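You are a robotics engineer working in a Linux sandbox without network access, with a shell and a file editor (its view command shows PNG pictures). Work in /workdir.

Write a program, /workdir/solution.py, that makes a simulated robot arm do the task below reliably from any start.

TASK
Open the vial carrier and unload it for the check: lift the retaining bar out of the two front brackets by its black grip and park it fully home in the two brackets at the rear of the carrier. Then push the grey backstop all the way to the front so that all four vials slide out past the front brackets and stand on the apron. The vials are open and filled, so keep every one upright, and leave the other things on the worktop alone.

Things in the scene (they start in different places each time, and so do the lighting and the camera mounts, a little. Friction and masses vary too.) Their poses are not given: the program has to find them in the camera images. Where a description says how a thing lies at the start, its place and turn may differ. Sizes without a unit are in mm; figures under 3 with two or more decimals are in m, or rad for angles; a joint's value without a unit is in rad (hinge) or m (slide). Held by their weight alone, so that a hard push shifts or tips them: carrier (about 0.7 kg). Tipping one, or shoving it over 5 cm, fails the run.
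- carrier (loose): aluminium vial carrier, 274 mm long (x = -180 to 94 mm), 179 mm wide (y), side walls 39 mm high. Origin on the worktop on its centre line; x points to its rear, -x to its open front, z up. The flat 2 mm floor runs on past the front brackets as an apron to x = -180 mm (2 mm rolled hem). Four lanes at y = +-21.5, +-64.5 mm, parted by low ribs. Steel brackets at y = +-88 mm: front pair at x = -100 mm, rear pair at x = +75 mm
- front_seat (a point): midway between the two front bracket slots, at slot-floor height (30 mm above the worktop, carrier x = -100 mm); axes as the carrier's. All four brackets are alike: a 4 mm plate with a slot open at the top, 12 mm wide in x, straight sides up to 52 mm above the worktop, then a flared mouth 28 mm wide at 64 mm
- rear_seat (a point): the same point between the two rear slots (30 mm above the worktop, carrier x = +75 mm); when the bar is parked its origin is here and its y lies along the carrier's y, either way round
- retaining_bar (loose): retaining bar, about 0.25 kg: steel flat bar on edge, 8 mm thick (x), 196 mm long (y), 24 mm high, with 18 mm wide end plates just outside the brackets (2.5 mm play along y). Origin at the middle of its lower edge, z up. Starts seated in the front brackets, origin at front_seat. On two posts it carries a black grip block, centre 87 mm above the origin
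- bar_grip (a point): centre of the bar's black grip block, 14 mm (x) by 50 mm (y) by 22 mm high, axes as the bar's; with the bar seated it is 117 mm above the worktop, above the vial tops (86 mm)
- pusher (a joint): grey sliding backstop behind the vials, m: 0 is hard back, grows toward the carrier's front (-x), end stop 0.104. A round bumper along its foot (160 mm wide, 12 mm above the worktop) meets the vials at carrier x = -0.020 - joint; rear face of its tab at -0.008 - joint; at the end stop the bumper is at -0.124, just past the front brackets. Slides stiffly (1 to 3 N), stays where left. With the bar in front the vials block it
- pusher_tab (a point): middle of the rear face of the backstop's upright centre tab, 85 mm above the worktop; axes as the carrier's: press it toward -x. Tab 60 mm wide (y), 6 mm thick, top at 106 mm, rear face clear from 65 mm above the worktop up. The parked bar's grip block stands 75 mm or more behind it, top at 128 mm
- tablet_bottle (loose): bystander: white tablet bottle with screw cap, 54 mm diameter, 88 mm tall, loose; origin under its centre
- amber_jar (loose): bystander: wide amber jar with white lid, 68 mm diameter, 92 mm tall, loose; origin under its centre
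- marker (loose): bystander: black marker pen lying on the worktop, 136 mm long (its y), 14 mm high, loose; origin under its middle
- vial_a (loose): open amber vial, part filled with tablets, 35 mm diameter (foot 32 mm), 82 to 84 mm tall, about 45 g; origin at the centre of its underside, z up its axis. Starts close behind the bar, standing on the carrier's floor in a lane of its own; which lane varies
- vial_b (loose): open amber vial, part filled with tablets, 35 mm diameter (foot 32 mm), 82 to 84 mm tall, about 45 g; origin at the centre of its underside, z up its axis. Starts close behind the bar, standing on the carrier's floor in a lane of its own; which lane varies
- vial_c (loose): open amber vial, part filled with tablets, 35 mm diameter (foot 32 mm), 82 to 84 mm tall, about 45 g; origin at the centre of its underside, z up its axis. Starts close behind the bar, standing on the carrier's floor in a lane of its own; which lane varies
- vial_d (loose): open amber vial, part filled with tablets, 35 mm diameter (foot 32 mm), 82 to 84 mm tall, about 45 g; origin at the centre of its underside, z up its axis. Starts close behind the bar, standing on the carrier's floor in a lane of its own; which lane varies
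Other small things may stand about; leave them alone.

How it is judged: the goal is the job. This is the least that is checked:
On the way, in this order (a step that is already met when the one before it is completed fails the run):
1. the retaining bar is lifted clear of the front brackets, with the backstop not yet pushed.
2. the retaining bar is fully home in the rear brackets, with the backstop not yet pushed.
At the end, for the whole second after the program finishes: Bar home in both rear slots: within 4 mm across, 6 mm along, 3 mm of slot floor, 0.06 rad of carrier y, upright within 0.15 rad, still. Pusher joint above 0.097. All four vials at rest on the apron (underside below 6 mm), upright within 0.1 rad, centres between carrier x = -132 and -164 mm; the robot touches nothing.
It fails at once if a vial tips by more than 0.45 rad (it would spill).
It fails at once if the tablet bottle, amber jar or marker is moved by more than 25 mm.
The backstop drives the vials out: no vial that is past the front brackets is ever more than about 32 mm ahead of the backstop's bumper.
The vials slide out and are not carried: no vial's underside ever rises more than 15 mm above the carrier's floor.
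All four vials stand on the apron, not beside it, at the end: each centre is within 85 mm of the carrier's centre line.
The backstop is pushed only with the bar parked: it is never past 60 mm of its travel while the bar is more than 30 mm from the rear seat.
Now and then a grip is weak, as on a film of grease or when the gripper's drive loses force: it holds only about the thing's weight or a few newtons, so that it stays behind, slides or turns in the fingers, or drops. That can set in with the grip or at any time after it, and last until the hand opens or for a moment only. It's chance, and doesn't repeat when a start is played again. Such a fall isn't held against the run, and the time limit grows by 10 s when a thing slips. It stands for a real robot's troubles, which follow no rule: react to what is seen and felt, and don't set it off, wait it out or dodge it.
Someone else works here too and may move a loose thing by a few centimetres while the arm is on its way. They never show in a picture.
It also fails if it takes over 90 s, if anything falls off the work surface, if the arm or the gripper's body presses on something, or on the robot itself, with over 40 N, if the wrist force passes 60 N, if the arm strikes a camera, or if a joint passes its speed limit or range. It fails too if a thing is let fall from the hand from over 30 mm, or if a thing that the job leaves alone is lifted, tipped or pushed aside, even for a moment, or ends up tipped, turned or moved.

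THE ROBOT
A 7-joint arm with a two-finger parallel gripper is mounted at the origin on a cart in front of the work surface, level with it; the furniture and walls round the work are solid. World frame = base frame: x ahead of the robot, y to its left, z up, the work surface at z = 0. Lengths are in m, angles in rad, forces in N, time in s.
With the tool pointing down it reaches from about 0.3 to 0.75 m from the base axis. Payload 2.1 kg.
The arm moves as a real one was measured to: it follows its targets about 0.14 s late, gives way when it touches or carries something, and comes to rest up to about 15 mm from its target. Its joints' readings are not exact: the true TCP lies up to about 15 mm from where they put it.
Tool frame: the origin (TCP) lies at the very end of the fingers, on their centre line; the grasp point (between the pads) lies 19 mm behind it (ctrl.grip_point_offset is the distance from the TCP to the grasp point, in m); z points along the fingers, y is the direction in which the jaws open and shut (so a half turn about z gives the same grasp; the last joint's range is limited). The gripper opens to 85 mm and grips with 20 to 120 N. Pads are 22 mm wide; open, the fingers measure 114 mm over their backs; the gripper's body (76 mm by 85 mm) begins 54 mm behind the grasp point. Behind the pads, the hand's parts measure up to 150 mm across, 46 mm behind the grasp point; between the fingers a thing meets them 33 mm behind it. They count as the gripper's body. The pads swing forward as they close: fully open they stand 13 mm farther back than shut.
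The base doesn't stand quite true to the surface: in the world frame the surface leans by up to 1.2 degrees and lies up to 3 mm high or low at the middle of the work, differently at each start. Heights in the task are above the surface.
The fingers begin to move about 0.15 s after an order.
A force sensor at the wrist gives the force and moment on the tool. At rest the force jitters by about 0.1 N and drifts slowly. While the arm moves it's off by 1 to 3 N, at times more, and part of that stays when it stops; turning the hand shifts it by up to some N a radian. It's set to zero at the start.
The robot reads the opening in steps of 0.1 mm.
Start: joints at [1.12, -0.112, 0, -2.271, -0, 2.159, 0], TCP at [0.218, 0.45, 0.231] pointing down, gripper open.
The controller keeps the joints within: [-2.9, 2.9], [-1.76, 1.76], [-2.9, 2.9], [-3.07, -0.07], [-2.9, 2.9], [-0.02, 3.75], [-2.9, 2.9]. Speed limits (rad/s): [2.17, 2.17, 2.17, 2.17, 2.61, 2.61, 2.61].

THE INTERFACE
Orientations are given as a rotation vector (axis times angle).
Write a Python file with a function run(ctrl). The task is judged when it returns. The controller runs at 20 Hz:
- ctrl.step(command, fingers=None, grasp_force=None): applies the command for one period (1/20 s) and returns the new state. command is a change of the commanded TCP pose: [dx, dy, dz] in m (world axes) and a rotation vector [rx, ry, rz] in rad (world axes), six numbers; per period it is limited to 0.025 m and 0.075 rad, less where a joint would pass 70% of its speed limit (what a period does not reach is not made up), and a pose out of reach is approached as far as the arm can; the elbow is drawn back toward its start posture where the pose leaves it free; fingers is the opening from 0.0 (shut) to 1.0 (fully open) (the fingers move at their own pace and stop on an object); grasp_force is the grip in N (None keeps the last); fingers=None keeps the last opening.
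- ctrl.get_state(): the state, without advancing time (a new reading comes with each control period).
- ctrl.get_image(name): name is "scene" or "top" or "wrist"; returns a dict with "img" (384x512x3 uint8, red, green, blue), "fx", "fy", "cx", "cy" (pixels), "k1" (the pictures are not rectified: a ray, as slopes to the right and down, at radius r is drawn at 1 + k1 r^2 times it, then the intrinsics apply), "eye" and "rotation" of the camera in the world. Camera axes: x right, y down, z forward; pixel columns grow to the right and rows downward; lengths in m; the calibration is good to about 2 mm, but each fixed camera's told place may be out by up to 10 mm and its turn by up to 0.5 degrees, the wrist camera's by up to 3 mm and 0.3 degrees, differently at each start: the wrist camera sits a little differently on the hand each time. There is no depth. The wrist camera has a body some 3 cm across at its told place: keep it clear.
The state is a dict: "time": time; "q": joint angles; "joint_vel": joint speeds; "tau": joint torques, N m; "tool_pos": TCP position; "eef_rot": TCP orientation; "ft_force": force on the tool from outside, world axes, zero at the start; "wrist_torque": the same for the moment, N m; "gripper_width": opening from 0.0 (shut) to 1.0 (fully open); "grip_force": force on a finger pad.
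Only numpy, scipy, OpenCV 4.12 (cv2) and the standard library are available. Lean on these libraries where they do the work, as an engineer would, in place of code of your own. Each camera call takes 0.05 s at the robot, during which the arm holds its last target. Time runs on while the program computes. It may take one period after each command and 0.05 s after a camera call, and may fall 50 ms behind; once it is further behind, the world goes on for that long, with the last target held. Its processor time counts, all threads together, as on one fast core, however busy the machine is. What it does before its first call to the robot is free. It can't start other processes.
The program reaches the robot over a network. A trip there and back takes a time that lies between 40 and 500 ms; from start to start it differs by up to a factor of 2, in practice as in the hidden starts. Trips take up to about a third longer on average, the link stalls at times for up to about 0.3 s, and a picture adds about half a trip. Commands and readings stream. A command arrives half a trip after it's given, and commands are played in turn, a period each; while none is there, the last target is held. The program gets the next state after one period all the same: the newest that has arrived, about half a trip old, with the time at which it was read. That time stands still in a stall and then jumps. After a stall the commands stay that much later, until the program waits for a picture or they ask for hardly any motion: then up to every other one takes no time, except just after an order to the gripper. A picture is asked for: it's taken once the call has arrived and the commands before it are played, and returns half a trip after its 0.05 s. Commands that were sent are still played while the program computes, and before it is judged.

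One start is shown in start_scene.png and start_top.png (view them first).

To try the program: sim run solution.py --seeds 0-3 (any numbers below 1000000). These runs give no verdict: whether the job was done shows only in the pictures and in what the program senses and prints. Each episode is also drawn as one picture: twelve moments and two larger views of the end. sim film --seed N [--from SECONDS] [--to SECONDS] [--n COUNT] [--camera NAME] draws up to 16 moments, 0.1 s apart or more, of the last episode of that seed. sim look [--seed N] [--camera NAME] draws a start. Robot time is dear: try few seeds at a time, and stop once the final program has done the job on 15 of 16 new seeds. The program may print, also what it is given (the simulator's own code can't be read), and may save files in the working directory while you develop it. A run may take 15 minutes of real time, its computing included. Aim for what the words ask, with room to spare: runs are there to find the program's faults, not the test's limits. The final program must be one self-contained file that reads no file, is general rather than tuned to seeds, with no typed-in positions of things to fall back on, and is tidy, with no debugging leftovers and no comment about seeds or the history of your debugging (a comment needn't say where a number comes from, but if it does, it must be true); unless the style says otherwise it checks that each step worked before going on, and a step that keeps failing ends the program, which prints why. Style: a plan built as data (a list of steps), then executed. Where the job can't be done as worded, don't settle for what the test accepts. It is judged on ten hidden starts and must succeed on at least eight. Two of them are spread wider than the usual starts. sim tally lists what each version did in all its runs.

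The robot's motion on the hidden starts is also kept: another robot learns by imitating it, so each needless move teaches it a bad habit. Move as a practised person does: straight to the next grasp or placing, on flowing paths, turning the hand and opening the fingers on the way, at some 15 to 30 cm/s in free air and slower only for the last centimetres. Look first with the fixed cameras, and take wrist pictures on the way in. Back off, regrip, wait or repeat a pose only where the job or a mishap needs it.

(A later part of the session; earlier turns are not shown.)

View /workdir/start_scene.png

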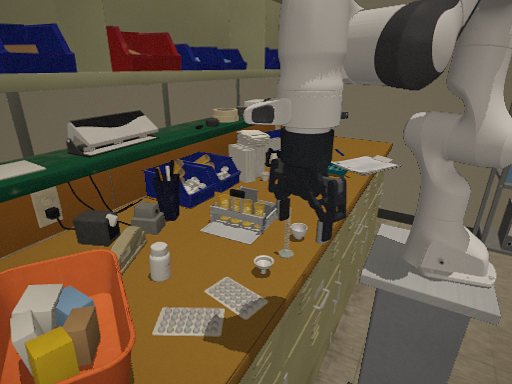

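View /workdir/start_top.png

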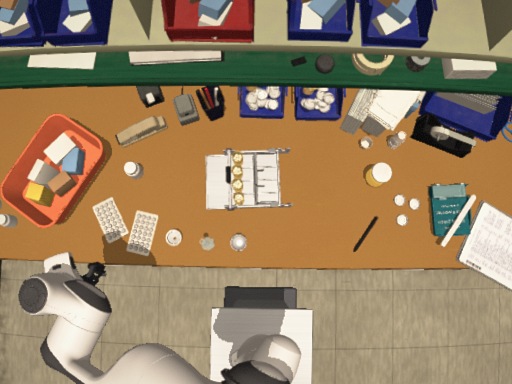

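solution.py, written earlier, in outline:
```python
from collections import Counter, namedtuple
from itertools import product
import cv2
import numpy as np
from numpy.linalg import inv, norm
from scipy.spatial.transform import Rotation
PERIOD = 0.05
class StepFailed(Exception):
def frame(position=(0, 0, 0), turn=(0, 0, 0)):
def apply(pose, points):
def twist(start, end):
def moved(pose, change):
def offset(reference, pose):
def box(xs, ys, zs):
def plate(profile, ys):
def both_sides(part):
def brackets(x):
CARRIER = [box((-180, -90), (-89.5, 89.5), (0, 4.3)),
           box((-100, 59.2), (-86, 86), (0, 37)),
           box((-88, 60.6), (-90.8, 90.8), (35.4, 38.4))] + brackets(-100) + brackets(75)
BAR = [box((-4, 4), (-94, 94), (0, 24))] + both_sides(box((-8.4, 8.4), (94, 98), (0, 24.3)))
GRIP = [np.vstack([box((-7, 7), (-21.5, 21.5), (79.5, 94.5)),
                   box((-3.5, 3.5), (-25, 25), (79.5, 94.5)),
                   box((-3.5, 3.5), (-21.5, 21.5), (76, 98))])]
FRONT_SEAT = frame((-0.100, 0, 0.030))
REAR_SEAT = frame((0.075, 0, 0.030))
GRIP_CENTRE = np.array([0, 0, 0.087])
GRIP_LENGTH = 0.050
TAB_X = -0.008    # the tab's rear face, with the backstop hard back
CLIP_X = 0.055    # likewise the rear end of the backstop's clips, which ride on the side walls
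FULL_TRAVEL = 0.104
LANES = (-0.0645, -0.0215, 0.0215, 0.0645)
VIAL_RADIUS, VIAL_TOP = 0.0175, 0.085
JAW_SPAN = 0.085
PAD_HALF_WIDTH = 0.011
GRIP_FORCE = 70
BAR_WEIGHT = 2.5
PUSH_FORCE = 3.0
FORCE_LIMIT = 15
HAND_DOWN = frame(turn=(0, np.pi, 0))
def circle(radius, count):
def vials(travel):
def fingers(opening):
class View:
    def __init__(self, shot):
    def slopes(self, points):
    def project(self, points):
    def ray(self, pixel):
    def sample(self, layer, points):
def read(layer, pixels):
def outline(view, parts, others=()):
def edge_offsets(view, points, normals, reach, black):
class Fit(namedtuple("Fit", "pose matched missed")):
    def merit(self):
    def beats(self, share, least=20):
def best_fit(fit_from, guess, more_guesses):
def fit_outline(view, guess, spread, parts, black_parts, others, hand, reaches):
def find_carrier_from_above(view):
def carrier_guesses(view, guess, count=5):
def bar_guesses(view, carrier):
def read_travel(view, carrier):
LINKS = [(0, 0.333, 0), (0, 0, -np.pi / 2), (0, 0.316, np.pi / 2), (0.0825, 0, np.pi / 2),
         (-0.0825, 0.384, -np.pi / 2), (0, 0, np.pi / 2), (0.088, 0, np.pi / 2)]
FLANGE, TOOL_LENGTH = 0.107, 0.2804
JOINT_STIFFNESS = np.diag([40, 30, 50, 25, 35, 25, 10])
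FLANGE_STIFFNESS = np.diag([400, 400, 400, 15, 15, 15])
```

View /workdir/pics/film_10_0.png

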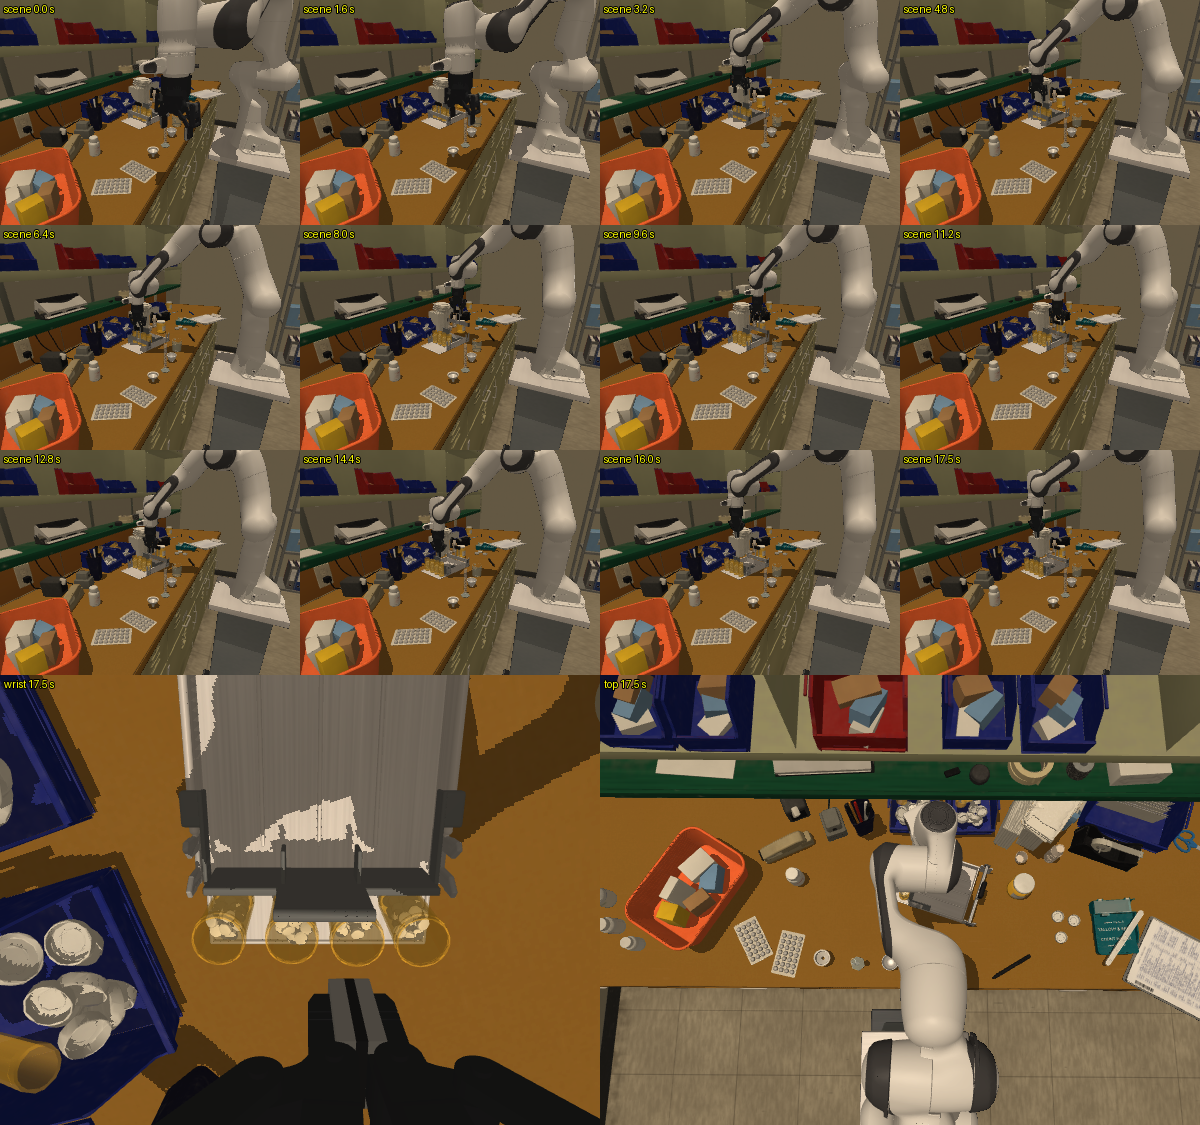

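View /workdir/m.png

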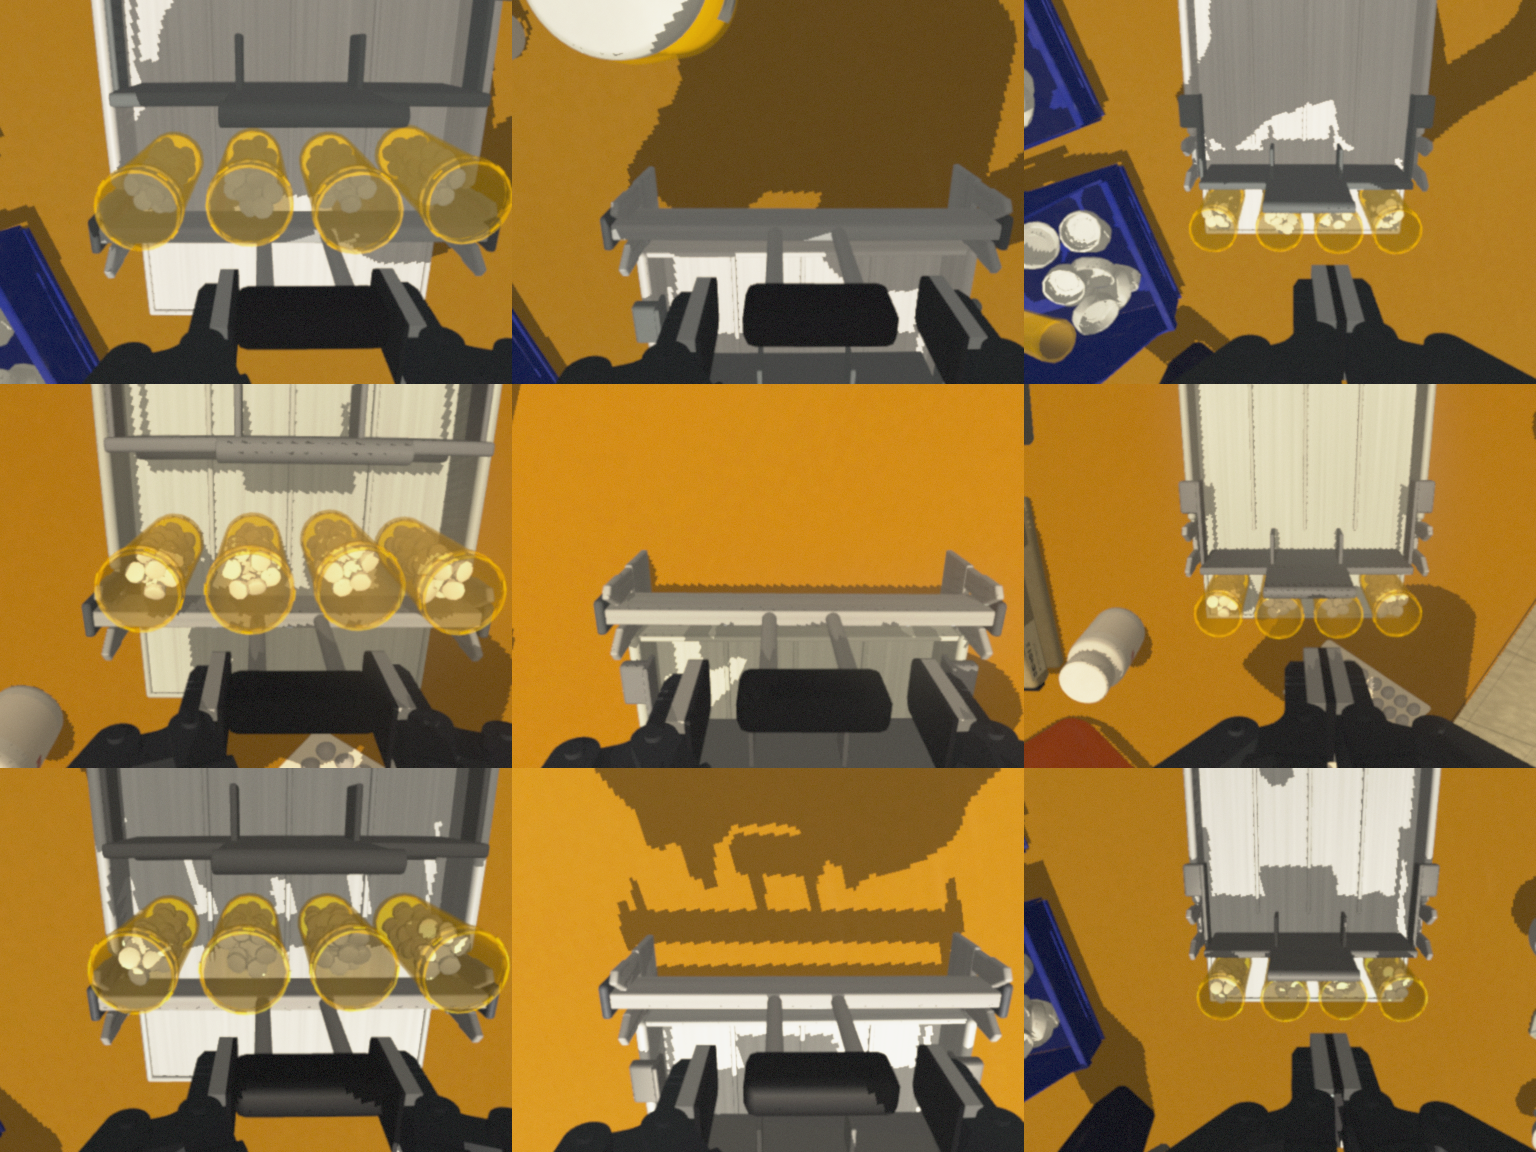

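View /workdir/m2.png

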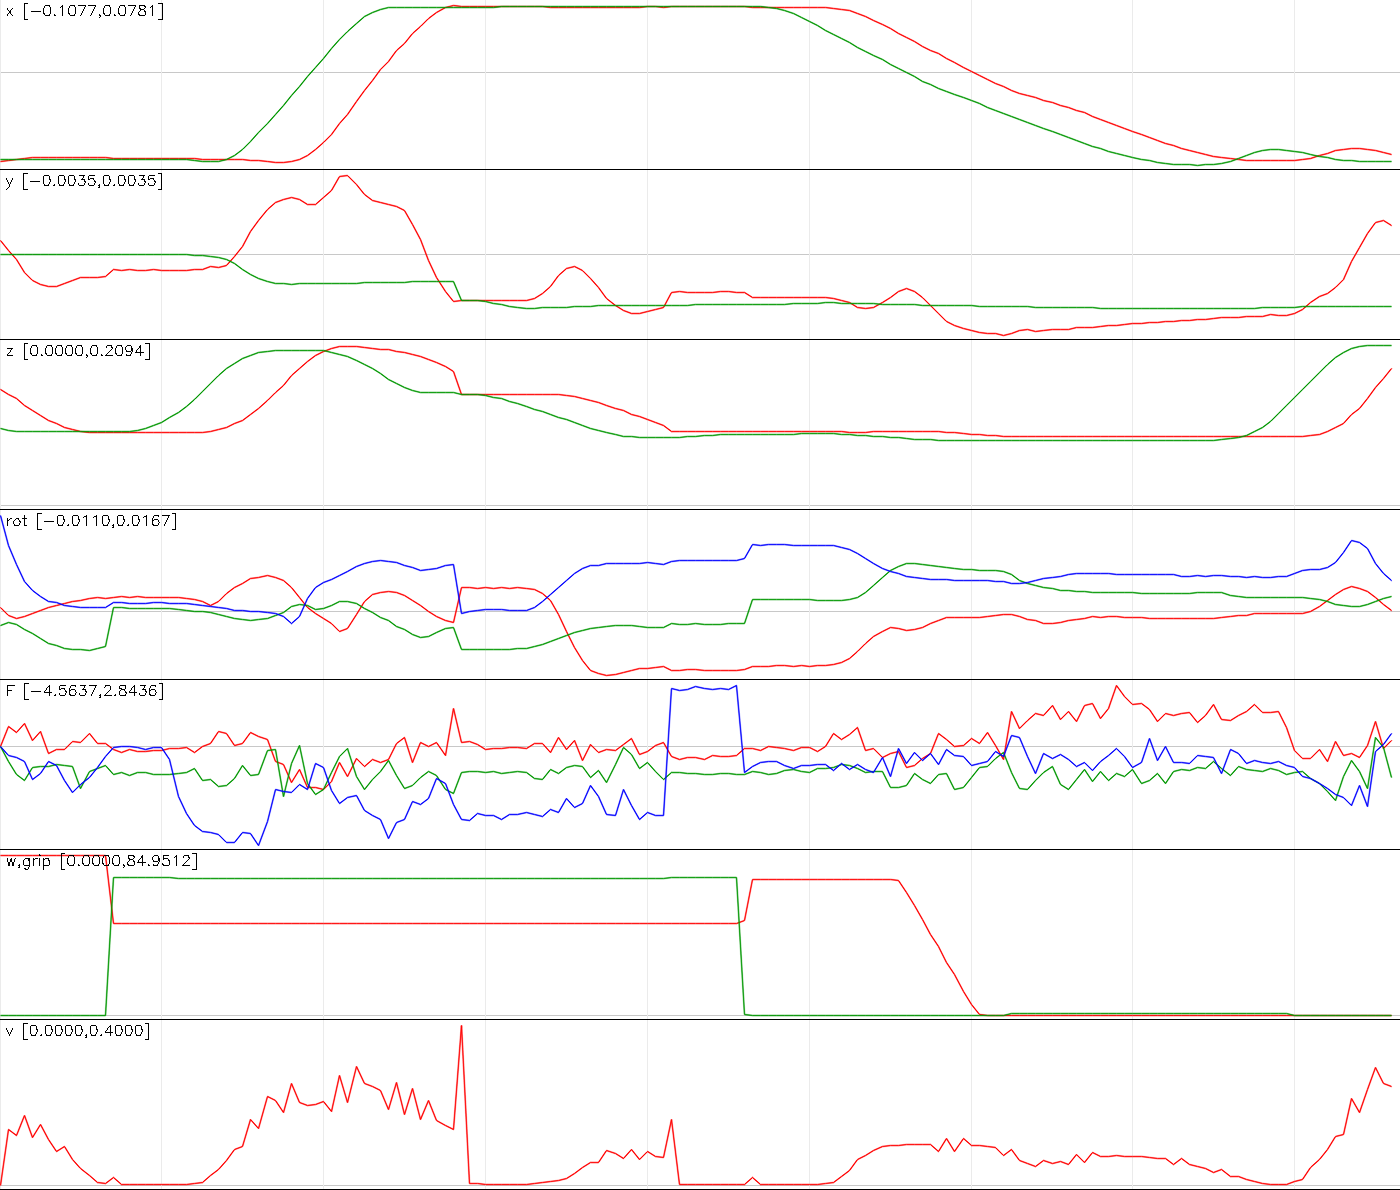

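```bash
cd /workdir; cat > t1.py <<'E'
import pickle
from solution import *
np.set_printoptions(precision=1,suppress=True,linewidth=200)
out=[]
for f in ('d/r_15526_30318.pkl','d/r_15526_32044.pkl','d/r_15528_28233.pkl'):
    d=pickle.load(open(f,'rb')); I=d['ims'][6]; C=I['carrier']; L=d['log'][d['ims'][5]['k']:]
    P=np.array([apply(inv(C),l['tool_pos']) for l in L]); F=np.array([l['ft_force']-L[0]['ft_force'] for l in L])@C[:3,:3]
    print(P[16::2,0]*1000); print(F[16::2,0])
    class c:
        get_state=lambda:I['state']
    j=Job(c); j.carrier=C; j.bar=I['bar']; j.travel=.104; v=View(I['shot']); j.see_carrier(v)
    for z in (.044,.085):
        x=np.arange(-.03,-.18,-.0004); y=np.arange(-.11,.11,.0004); X,Y=np.meshgrid(x,y,indexing='ij')
        im=v.sample(I['shot']['img'][...,::-1].copy(),apply(j.carrier,np.dstack([X,Y,X*0+z])))
        for k in range(0,375,25): cv2.line(im,(0,k),(60,k),(0,255,0)); cv2.putText(im,str(-30-k*2//5),(0,k+12),0,.4,(255,255,255))
        out.append(im)
cv2.imwrite('m.png',np.vstack([np.hstack(out[0::2]),np.hstack(out[1::2])]))
E
python3 t1.py
```

View /workdir/m.png

```text
[  54.2   44.3   34.2   24.1   14.2    4.3   -5.4  -14.7  -22.7  -28.5  -33.9  -39.5  -45.8  -52.7  -59.8  -67.   -74.   -80.8  -86.7  -92.6  -97.  -100.6 -102.6 -103.8 -103.9 -103.9 -102.9  -98.5
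  -92.7  -89.7  -90.9  -94.4]
[-0.4 -0.2 -0.8 -0.2  0.4  0.1  0.2  0.1  1.7  1.3  1.5  1.3  1.2  2.   1.8  2.4  2.1  1.2  1.5  1.6  1.5  1.3  1.5  2.   1.6  0.9 -0.5 -0.1  0.3 -0.3  0.1 -0. ]
[  54.3   44.2   34.8   25.2   16.1    5.4   -4.5  -10.8  -16.4  -21.6  -27.9  -34.8  -41.7  -49.2  -55.6  -62.6  -70.2  -76.6  -82.9  -89.7  -94.8  -98.9 -102.3 -103.9 -104.4 -104.4 -104.2 -102.7
  -98.3  -92.8  -90.5  -91.5  -94.1]
[ 0.   1.   0.1 -0.3  1.4 -0.1  0.1  1.5  1.8  1.3  1.6  2.2  1.9  2.1  2.7  1.1  2.7  1.6  2.1  1.6  2.2  1.6  2.6  2.2  2.1  2.1  0.6 -0.7 -0.4 -0.6  0.3  0.3  0.5]
[  49.    40.2   30.8   21.1   10.4    0.6   -7.2  -16.5  -22.2  -27.6  -33.2  -40.2  -46.5  -54.1  -60.5  -67.6  -75.1  -81.9  -87.6  -93.4  -97.6 -100.7 -102.1 -102.7 -102.6 -102.6 -101.7  -98.5
  -92.8  -90.2  -91.4  -94.2  -98. ]
[ 0.7 -0.3  0.1 -0.   0.5 -0.3 -0.6  1.8  2.2  1.8  1.5  1.8  1.6  1.4  2.   1.   2.   1.2  2.2  1.8  2.1  3.3  2.6  2.3  2.4  1.3 -0.4 -0.3  0.   0.4 -0.1  0.1  1. ]
```

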